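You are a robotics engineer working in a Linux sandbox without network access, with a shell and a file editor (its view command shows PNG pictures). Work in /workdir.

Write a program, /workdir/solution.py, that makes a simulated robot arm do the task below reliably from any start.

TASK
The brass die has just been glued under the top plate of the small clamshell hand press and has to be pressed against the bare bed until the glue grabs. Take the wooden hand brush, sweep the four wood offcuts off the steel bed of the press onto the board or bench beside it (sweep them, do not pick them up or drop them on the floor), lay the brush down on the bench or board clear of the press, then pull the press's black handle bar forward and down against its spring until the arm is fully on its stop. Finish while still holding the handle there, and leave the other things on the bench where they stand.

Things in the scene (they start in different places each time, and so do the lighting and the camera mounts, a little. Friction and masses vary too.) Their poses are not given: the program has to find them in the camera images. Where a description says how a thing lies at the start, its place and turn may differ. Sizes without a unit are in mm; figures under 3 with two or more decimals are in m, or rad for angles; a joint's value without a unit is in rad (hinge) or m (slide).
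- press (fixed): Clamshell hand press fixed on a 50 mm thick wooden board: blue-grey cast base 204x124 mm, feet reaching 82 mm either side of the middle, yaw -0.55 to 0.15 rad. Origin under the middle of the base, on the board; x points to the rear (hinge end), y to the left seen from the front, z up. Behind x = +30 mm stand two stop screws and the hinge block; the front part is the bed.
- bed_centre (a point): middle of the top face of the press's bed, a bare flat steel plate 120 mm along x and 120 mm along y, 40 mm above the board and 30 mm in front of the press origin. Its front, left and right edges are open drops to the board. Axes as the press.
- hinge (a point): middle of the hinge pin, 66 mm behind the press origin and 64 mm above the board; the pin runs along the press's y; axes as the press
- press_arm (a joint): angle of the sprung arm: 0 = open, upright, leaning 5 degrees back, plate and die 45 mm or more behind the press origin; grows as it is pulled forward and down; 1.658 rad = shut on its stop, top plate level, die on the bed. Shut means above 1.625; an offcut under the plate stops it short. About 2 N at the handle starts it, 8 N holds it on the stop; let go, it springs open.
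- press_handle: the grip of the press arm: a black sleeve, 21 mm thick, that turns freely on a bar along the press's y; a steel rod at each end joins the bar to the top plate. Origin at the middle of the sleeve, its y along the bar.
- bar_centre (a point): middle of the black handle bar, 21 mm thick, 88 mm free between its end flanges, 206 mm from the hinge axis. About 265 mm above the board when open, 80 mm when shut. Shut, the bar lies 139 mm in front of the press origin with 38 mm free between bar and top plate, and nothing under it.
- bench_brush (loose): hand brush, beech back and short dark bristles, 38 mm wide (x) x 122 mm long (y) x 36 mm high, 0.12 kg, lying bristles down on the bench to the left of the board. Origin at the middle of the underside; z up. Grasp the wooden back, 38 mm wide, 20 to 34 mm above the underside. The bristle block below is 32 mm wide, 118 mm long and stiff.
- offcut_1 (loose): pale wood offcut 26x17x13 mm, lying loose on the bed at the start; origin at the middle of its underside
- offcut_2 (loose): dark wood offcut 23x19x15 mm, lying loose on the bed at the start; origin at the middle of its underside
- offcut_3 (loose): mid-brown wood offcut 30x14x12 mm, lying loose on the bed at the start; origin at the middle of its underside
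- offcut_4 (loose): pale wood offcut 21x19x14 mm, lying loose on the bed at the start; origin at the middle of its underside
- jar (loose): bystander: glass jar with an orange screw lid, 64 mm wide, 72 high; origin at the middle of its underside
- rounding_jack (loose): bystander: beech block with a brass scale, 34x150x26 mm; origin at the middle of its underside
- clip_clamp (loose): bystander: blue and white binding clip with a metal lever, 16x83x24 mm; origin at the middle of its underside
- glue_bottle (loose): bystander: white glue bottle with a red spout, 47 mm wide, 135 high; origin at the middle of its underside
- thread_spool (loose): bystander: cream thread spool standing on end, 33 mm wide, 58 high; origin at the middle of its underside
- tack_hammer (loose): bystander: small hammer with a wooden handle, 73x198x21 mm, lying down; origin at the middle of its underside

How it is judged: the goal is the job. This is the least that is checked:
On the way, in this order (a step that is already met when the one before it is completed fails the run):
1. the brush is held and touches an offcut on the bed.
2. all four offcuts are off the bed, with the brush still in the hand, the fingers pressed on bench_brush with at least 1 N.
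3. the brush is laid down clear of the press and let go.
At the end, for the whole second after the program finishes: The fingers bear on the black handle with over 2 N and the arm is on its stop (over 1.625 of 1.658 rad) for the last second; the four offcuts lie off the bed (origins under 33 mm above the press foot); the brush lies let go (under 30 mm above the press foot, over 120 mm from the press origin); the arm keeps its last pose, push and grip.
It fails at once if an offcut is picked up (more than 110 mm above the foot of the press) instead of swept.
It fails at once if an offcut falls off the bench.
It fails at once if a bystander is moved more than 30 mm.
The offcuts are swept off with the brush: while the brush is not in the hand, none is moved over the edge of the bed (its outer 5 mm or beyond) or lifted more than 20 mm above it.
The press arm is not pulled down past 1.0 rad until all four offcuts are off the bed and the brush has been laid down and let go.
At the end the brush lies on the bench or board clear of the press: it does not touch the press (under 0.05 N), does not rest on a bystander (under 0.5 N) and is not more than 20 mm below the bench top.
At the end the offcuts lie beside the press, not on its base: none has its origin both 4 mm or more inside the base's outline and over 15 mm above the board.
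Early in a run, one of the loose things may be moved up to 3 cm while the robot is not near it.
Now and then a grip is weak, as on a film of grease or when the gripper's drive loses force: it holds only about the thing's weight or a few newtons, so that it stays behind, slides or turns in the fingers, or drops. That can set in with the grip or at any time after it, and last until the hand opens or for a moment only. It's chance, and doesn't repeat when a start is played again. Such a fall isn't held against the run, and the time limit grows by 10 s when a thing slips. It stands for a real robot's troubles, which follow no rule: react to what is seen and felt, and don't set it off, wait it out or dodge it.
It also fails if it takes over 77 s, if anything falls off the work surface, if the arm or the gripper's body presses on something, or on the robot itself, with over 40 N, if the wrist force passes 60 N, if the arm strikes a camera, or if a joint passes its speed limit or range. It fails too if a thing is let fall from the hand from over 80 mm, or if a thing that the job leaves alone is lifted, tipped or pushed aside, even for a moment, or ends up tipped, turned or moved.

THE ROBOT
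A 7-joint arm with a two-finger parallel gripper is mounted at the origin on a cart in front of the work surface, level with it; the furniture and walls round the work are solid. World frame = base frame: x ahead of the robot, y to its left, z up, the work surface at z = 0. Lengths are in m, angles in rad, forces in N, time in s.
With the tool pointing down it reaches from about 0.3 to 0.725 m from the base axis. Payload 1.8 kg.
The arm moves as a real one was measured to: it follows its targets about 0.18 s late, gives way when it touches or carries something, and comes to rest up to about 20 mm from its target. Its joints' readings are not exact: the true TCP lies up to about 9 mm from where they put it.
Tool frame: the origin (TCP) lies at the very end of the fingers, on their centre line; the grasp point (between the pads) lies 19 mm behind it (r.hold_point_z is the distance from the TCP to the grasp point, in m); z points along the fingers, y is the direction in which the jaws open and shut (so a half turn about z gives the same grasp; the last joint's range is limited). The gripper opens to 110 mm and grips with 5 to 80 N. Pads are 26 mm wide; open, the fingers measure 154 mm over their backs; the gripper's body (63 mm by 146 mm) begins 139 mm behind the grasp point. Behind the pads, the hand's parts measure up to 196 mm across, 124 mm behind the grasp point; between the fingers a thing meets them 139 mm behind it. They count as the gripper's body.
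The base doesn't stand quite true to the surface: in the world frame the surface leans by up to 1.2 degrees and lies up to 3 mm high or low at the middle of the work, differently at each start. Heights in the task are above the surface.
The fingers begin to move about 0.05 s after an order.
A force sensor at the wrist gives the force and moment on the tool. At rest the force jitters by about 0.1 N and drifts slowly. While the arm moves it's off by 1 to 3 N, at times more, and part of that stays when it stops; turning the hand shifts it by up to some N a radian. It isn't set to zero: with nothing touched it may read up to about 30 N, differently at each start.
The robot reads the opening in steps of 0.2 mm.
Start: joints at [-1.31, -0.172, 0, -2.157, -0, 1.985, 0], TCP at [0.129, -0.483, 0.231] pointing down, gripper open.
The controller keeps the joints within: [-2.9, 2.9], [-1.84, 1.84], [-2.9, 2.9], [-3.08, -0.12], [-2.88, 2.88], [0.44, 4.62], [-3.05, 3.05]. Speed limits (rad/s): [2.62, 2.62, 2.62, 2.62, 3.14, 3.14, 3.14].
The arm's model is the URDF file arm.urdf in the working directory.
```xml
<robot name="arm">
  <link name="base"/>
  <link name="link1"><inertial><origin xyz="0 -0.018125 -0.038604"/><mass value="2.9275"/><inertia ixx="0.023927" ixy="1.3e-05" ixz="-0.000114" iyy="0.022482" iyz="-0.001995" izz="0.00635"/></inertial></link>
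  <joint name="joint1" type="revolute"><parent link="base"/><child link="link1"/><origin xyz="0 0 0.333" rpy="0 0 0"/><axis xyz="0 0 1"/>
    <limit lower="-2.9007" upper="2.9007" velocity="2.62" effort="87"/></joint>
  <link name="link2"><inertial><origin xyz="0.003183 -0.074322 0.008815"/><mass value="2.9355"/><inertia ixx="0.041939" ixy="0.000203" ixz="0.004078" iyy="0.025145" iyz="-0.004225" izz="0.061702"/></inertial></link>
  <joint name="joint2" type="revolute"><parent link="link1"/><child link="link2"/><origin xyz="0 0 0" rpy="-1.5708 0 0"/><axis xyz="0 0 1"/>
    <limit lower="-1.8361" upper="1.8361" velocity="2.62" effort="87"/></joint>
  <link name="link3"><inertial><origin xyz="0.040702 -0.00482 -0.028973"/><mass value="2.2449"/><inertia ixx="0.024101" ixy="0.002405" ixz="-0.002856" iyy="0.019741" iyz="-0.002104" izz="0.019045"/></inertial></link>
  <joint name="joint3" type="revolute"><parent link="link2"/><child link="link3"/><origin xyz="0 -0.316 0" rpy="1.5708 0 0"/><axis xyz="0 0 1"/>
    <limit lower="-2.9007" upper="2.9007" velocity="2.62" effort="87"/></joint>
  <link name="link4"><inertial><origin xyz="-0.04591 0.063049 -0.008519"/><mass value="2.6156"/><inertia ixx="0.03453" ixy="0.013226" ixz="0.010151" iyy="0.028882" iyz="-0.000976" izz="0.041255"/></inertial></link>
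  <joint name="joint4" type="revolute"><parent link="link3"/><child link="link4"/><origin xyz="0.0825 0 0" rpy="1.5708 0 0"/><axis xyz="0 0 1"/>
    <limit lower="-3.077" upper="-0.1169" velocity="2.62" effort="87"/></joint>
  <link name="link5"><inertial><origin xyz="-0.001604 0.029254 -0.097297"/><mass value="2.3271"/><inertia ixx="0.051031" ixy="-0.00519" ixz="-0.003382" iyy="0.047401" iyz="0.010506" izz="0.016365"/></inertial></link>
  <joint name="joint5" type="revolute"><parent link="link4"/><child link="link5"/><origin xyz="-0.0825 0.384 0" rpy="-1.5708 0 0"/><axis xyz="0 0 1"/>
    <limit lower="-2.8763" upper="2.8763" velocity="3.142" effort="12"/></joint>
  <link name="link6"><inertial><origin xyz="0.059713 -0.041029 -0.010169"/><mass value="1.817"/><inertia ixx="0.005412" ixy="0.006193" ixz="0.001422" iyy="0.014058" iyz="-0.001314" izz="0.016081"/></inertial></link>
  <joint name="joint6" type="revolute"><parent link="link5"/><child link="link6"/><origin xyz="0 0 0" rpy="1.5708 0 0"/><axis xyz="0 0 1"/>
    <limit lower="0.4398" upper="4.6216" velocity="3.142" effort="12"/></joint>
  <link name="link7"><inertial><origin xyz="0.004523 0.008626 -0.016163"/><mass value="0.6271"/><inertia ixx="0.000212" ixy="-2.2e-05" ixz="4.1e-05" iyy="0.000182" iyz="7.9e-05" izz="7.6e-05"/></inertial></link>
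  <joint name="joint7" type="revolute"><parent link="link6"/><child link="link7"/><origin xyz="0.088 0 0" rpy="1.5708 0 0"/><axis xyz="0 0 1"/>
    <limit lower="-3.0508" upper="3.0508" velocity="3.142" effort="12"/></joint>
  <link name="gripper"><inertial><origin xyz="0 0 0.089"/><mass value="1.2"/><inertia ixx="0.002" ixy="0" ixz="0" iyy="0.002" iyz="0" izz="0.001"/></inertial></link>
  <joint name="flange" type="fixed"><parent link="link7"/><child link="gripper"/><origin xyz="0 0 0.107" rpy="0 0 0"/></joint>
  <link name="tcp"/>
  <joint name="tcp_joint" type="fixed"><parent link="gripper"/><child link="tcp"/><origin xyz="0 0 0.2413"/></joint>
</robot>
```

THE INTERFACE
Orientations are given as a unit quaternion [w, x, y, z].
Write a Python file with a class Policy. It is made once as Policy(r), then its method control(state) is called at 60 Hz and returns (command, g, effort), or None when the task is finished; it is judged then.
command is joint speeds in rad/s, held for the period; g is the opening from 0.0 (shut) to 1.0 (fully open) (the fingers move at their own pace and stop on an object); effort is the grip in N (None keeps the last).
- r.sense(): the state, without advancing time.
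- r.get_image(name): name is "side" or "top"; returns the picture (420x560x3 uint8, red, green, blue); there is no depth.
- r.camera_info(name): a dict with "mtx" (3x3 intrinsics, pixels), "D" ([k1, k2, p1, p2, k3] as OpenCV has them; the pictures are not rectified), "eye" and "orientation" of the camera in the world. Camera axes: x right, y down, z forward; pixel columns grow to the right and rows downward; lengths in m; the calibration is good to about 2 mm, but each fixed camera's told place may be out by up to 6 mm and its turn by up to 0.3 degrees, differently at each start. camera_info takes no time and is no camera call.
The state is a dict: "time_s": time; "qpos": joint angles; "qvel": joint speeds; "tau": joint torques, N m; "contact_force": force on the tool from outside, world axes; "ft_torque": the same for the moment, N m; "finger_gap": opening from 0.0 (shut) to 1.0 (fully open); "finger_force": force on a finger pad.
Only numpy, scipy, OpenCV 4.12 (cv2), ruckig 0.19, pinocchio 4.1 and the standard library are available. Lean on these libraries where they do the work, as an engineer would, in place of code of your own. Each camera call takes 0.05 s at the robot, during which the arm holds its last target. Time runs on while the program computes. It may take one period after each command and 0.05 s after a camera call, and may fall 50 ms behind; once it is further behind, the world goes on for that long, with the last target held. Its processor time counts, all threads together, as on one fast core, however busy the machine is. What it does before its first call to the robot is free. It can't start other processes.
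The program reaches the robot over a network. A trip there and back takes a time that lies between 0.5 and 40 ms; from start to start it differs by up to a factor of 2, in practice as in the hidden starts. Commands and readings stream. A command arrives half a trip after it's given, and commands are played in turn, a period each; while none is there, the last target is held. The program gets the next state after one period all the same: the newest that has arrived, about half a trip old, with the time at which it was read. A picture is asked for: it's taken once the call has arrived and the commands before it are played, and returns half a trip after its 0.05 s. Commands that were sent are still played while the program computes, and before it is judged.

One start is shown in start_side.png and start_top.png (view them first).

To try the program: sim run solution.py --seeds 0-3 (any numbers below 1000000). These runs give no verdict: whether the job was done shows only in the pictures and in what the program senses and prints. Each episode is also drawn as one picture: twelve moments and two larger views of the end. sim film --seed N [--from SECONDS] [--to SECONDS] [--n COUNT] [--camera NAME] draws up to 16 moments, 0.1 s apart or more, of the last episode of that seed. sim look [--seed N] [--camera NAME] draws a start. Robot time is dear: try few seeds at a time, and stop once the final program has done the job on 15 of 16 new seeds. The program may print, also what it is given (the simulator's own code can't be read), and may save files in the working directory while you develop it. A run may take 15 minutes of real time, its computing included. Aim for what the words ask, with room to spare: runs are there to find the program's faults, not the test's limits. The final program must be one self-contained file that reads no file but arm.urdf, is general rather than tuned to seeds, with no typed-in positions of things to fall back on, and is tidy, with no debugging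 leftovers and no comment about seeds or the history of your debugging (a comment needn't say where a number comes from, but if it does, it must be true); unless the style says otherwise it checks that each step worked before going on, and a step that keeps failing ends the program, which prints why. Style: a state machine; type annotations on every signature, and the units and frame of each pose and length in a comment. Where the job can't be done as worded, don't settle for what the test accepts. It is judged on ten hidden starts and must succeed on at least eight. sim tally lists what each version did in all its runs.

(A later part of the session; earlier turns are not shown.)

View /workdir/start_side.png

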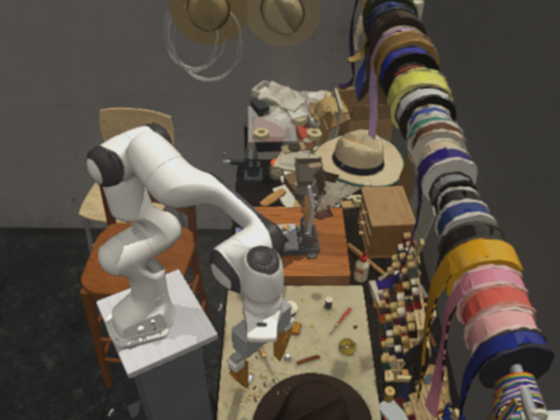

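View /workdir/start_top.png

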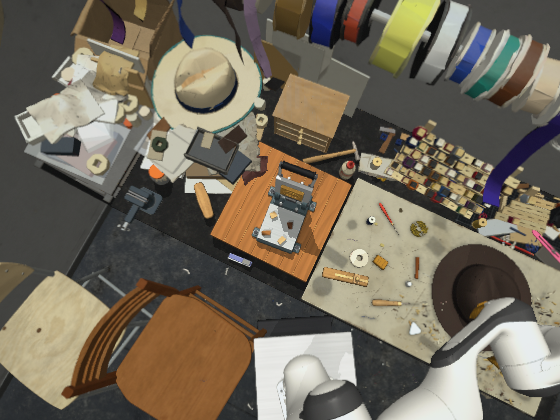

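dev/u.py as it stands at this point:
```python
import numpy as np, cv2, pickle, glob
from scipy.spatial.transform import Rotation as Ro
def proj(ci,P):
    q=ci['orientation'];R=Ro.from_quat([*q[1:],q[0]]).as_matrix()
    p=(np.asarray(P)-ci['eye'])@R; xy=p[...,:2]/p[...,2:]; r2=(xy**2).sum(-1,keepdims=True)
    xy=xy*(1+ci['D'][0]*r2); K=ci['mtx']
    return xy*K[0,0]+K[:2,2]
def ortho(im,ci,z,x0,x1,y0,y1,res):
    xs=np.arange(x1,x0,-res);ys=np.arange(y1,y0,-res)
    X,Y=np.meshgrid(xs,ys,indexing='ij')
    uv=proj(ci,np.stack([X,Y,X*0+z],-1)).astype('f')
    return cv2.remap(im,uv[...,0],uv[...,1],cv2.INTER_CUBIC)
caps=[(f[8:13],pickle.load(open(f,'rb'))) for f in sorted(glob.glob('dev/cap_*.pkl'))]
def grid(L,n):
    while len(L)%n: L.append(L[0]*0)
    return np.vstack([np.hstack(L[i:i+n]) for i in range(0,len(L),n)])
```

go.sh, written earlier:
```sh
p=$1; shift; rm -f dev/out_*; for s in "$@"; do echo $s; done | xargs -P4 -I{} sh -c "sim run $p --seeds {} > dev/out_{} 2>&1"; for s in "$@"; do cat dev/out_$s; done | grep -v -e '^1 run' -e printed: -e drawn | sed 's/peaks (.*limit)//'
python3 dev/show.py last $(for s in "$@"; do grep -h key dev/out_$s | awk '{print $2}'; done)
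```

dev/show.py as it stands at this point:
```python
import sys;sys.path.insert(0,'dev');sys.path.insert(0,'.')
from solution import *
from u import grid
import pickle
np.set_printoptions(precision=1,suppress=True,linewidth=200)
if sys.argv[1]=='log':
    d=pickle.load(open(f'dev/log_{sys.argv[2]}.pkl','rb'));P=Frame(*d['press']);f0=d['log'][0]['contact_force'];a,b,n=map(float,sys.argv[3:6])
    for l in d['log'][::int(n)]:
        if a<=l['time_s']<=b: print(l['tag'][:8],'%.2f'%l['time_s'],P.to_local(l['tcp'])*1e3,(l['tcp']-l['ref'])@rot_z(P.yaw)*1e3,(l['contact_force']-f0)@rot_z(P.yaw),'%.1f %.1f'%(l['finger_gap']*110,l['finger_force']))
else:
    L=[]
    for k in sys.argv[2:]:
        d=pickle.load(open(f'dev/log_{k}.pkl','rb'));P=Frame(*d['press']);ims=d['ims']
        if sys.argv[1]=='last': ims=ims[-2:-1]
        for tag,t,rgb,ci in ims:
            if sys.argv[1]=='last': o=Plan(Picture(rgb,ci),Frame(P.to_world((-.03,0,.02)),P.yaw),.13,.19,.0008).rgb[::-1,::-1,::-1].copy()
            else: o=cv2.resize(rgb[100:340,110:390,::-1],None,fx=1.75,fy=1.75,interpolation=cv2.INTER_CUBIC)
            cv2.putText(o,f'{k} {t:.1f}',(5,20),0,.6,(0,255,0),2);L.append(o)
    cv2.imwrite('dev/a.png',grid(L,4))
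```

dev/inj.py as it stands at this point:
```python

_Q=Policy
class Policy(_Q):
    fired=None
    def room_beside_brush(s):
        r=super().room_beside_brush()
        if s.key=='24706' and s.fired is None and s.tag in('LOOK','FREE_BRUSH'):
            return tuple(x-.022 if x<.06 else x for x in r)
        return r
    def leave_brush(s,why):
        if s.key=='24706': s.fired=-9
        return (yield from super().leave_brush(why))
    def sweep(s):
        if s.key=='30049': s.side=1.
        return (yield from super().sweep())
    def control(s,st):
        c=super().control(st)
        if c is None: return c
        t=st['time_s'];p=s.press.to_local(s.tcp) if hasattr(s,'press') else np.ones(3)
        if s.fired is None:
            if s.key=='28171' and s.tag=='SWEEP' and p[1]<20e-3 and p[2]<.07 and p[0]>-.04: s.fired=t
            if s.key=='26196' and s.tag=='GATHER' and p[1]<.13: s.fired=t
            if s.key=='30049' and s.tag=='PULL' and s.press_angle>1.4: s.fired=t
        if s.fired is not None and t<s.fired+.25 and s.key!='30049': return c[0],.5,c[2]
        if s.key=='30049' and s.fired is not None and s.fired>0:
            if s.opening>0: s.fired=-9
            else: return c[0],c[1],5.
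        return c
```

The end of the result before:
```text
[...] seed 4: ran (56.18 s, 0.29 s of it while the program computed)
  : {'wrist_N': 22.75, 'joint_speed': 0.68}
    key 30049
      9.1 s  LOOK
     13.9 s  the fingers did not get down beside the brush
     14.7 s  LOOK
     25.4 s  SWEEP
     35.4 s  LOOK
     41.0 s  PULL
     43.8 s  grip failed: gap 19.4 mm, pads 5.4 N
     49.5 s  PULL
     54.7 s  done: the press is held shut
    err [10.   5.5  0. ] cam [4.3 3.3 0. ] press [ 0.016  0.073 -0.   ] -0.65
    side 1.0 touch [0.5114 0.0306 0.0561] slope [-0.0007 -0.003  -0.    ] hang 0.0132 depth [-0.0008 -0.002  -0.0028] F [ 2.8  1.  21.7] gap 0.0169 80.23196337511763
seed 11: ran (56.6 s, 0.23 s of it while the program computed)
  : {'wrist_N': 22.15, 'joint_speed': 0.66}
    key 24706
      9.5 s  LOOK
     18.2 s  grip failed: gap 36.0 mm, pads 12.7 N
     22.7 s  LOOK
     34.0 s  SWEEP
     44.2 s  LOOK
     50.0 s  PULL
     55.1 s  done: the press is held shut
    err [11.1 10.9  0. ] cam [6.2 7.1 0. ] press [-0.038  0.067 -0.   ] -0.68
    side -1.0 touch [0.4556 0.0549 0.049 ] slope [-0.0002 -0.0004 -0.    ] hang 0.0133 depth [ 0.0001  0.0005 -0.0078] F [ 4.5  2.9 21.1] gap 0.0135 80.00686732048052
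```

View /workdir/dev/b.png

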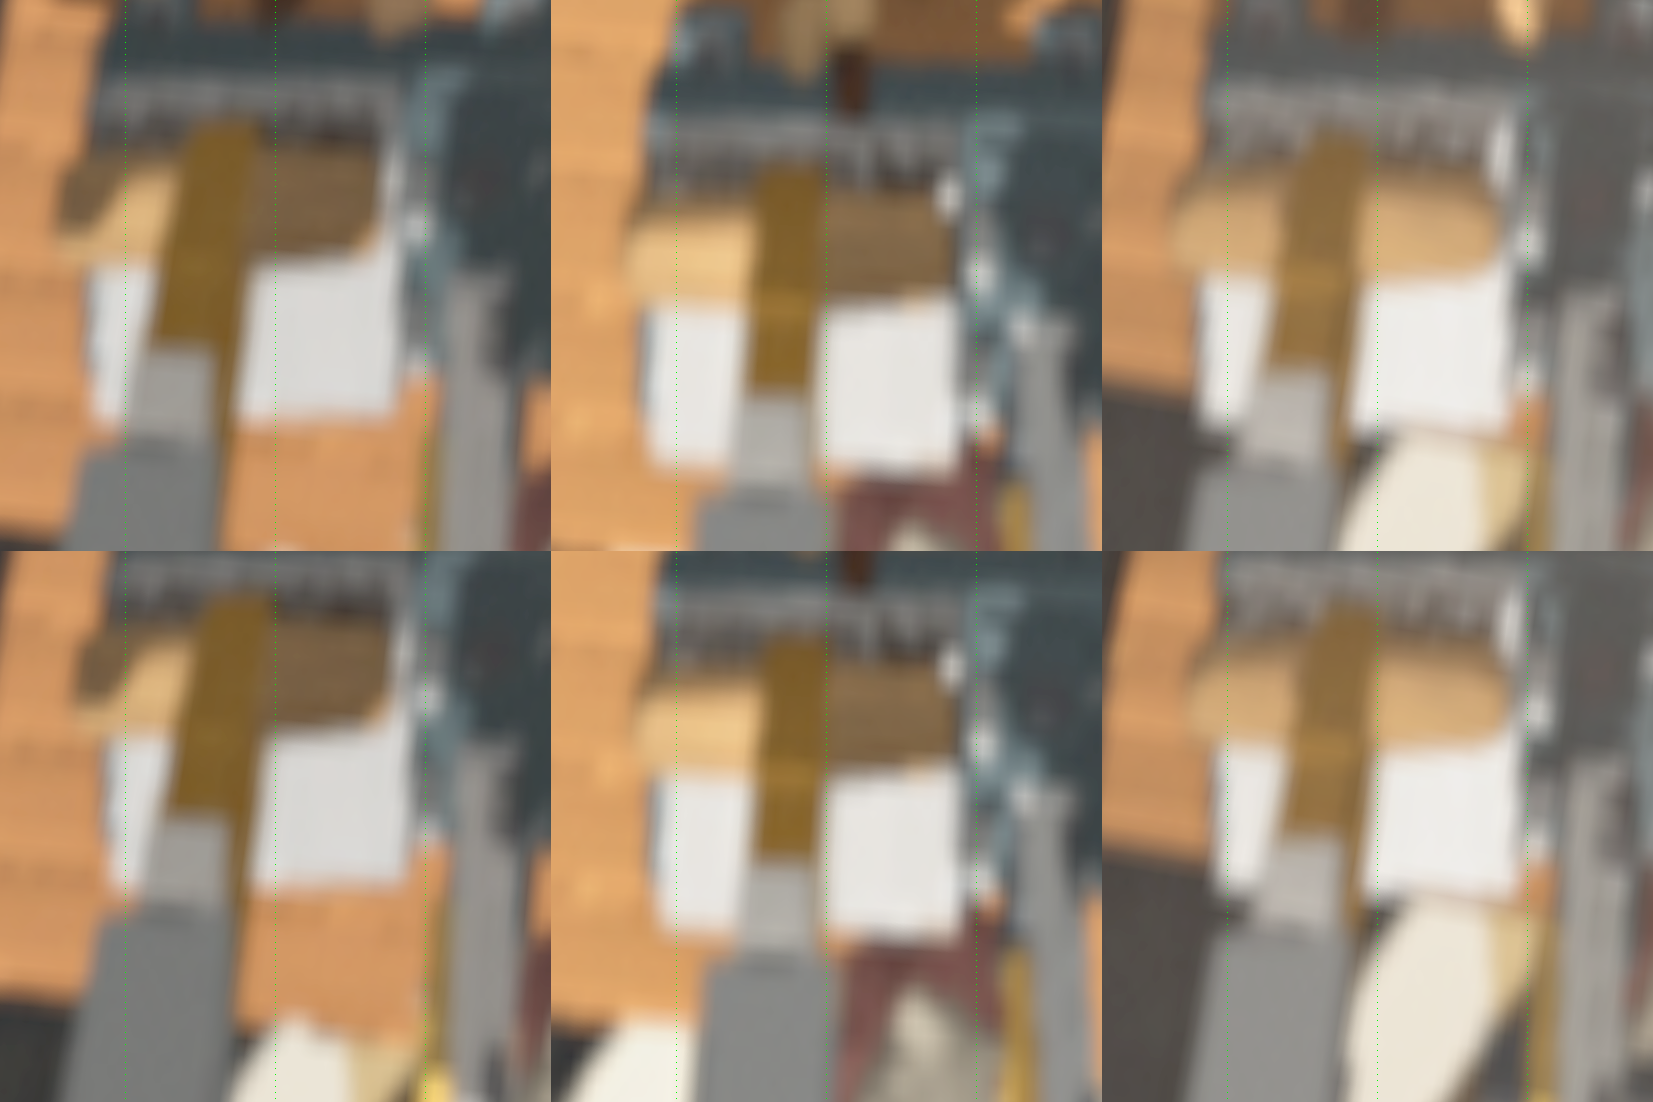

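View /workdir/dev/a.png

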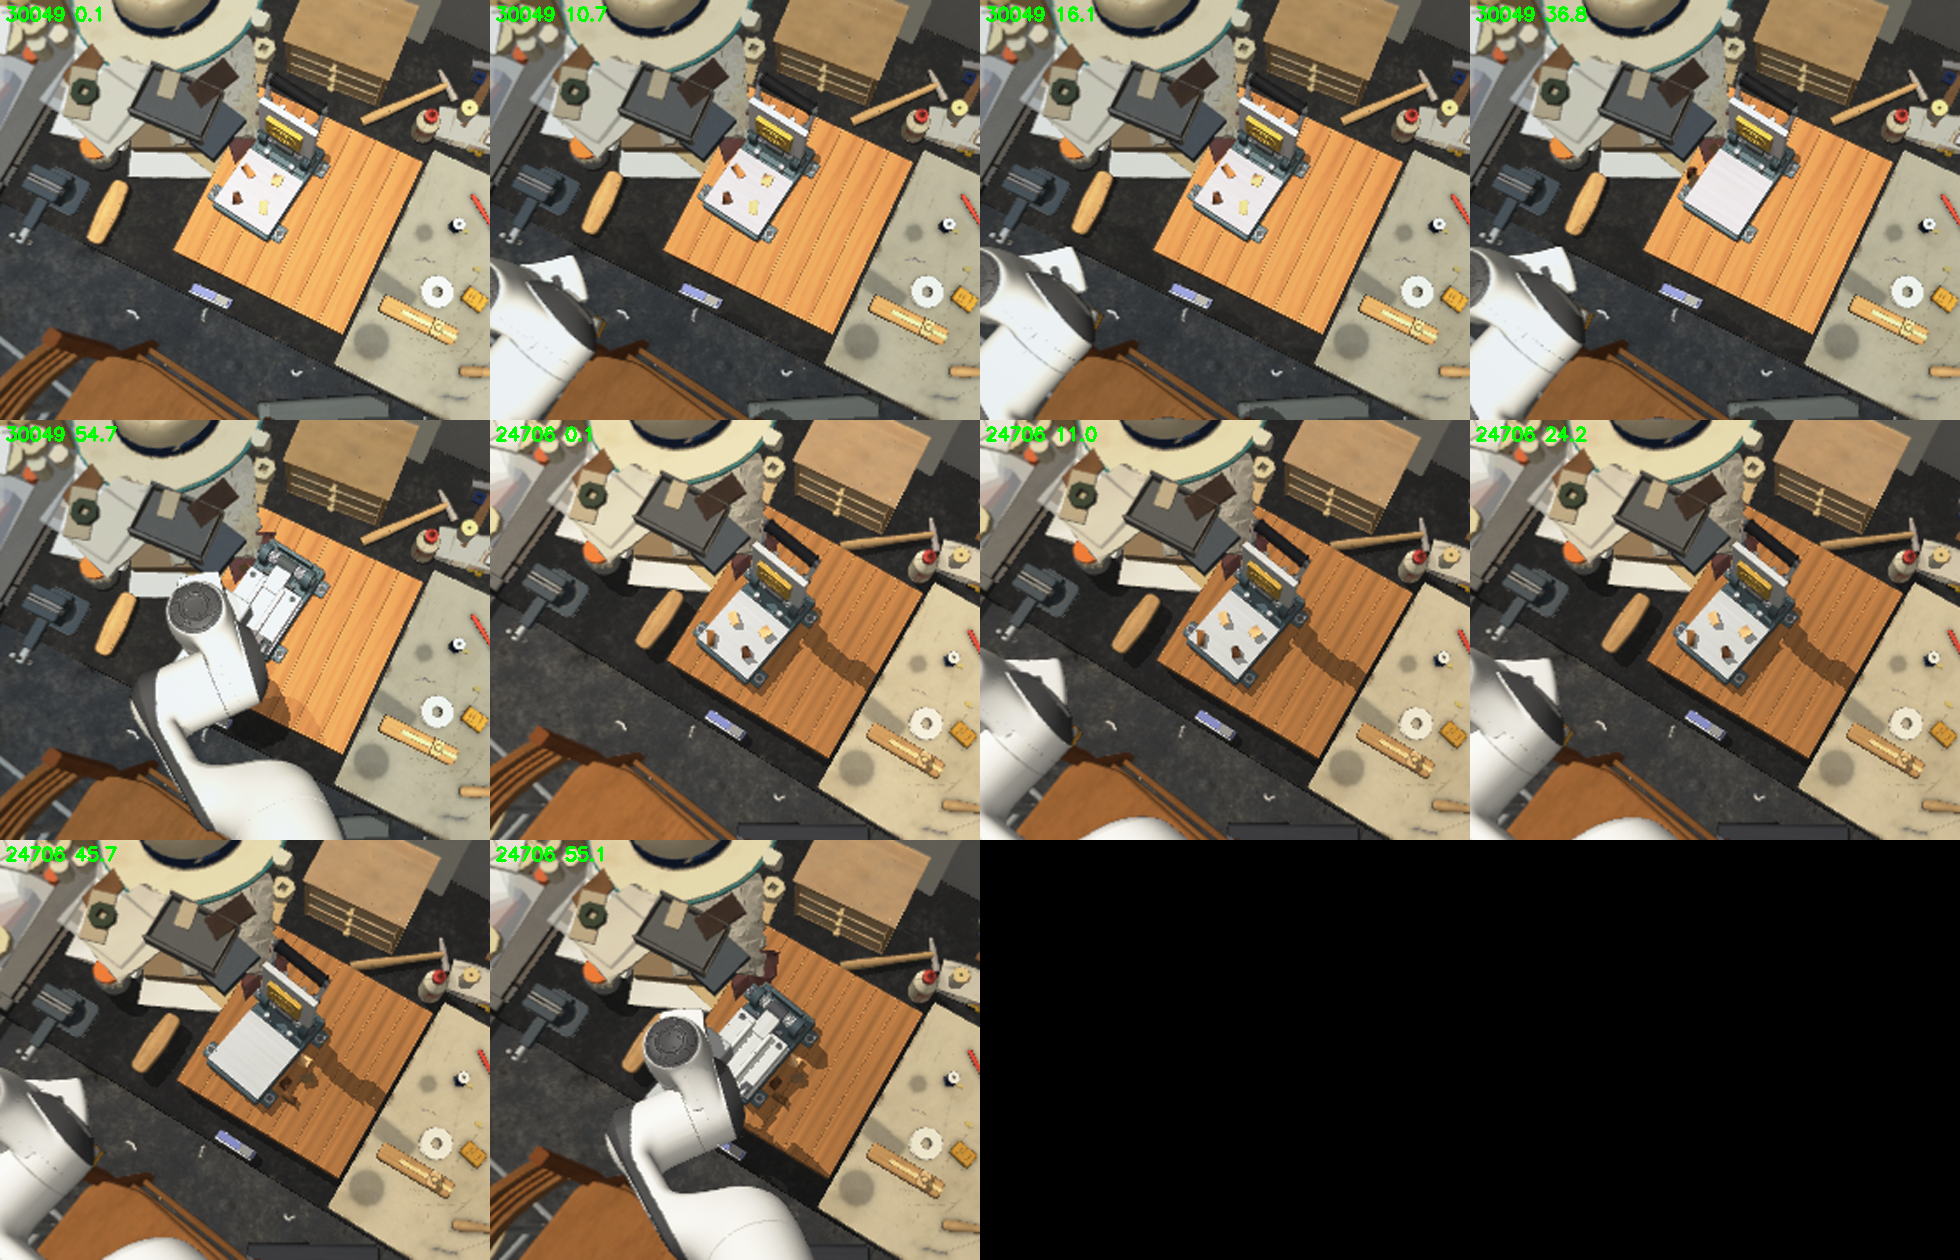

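```bash
cd /workdir; sed -i 's/x-.022 if x<.06/x-.033 if x<.066/' dev/inj.py; cat > dev/fin.py <<'E'
import sys;sys.path.insert(0,'.');sys.path.insert(0,'dev')
from solution import *
from u import grid
import pickle
L=[]
for k in sys.argv[1:]:
    d=pickle.load(open(f'dev/log_{k}.pkl','rb'));P=Frame(*d['press']);F=Frame(P.to_world((-.04,.06*d['sd'],.012)),P.yaw)
    for x in (d['ims'][-2][2:],d['side']):
        o=Plan(Picture(*x),F,.1,.11,.00045).rgb[::-1,::-1,::-1];o=(255*(o/255)**.75).astype('u1').copy();cv2.putText(o,k,(5,20),0,.6,(0,160,0),2);L.append(o)
cv2.imwrite('dev/b.png',grid(L,4))
E
python3 dev/fin.py 26196 30049 28171 24706; cat dev/run.py dev/inj.py > dev/run_inj.py; sh dev/go.sh dev/run_inj.py 11; python3 dev/show.py all 24706
```

View /workdir/dev/b.png

View /workdir/dev/a.png

```text
seed 11: ran (51.23 s, 0.29 s of it while the program computed)
  : {'wrist_N': 21.81, 'joint_speed': 0.67}
    key 24706
      9.5 s  LOOK
     17.2 s  LOOK
     28.5 s  SWEEP
     38.9 s  LOOK
     44.6 s  PULL
     49.8 s  done: the press is held shut
    err [11.1 10.9  0. ] cam [6.2 7.1 0. ] press [-0.038  0.067 -0.   ] -0.68
    side -1.0 touch [0.4556 0.0549 0.049 ] slope [-0.     -0.0001 -0.    ] hang 0.0131 depth [ 0.0002  0.0005 -0.0078] F [ 4.5  2.9 21.1] gap 0.0169 79.93888563636574
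```

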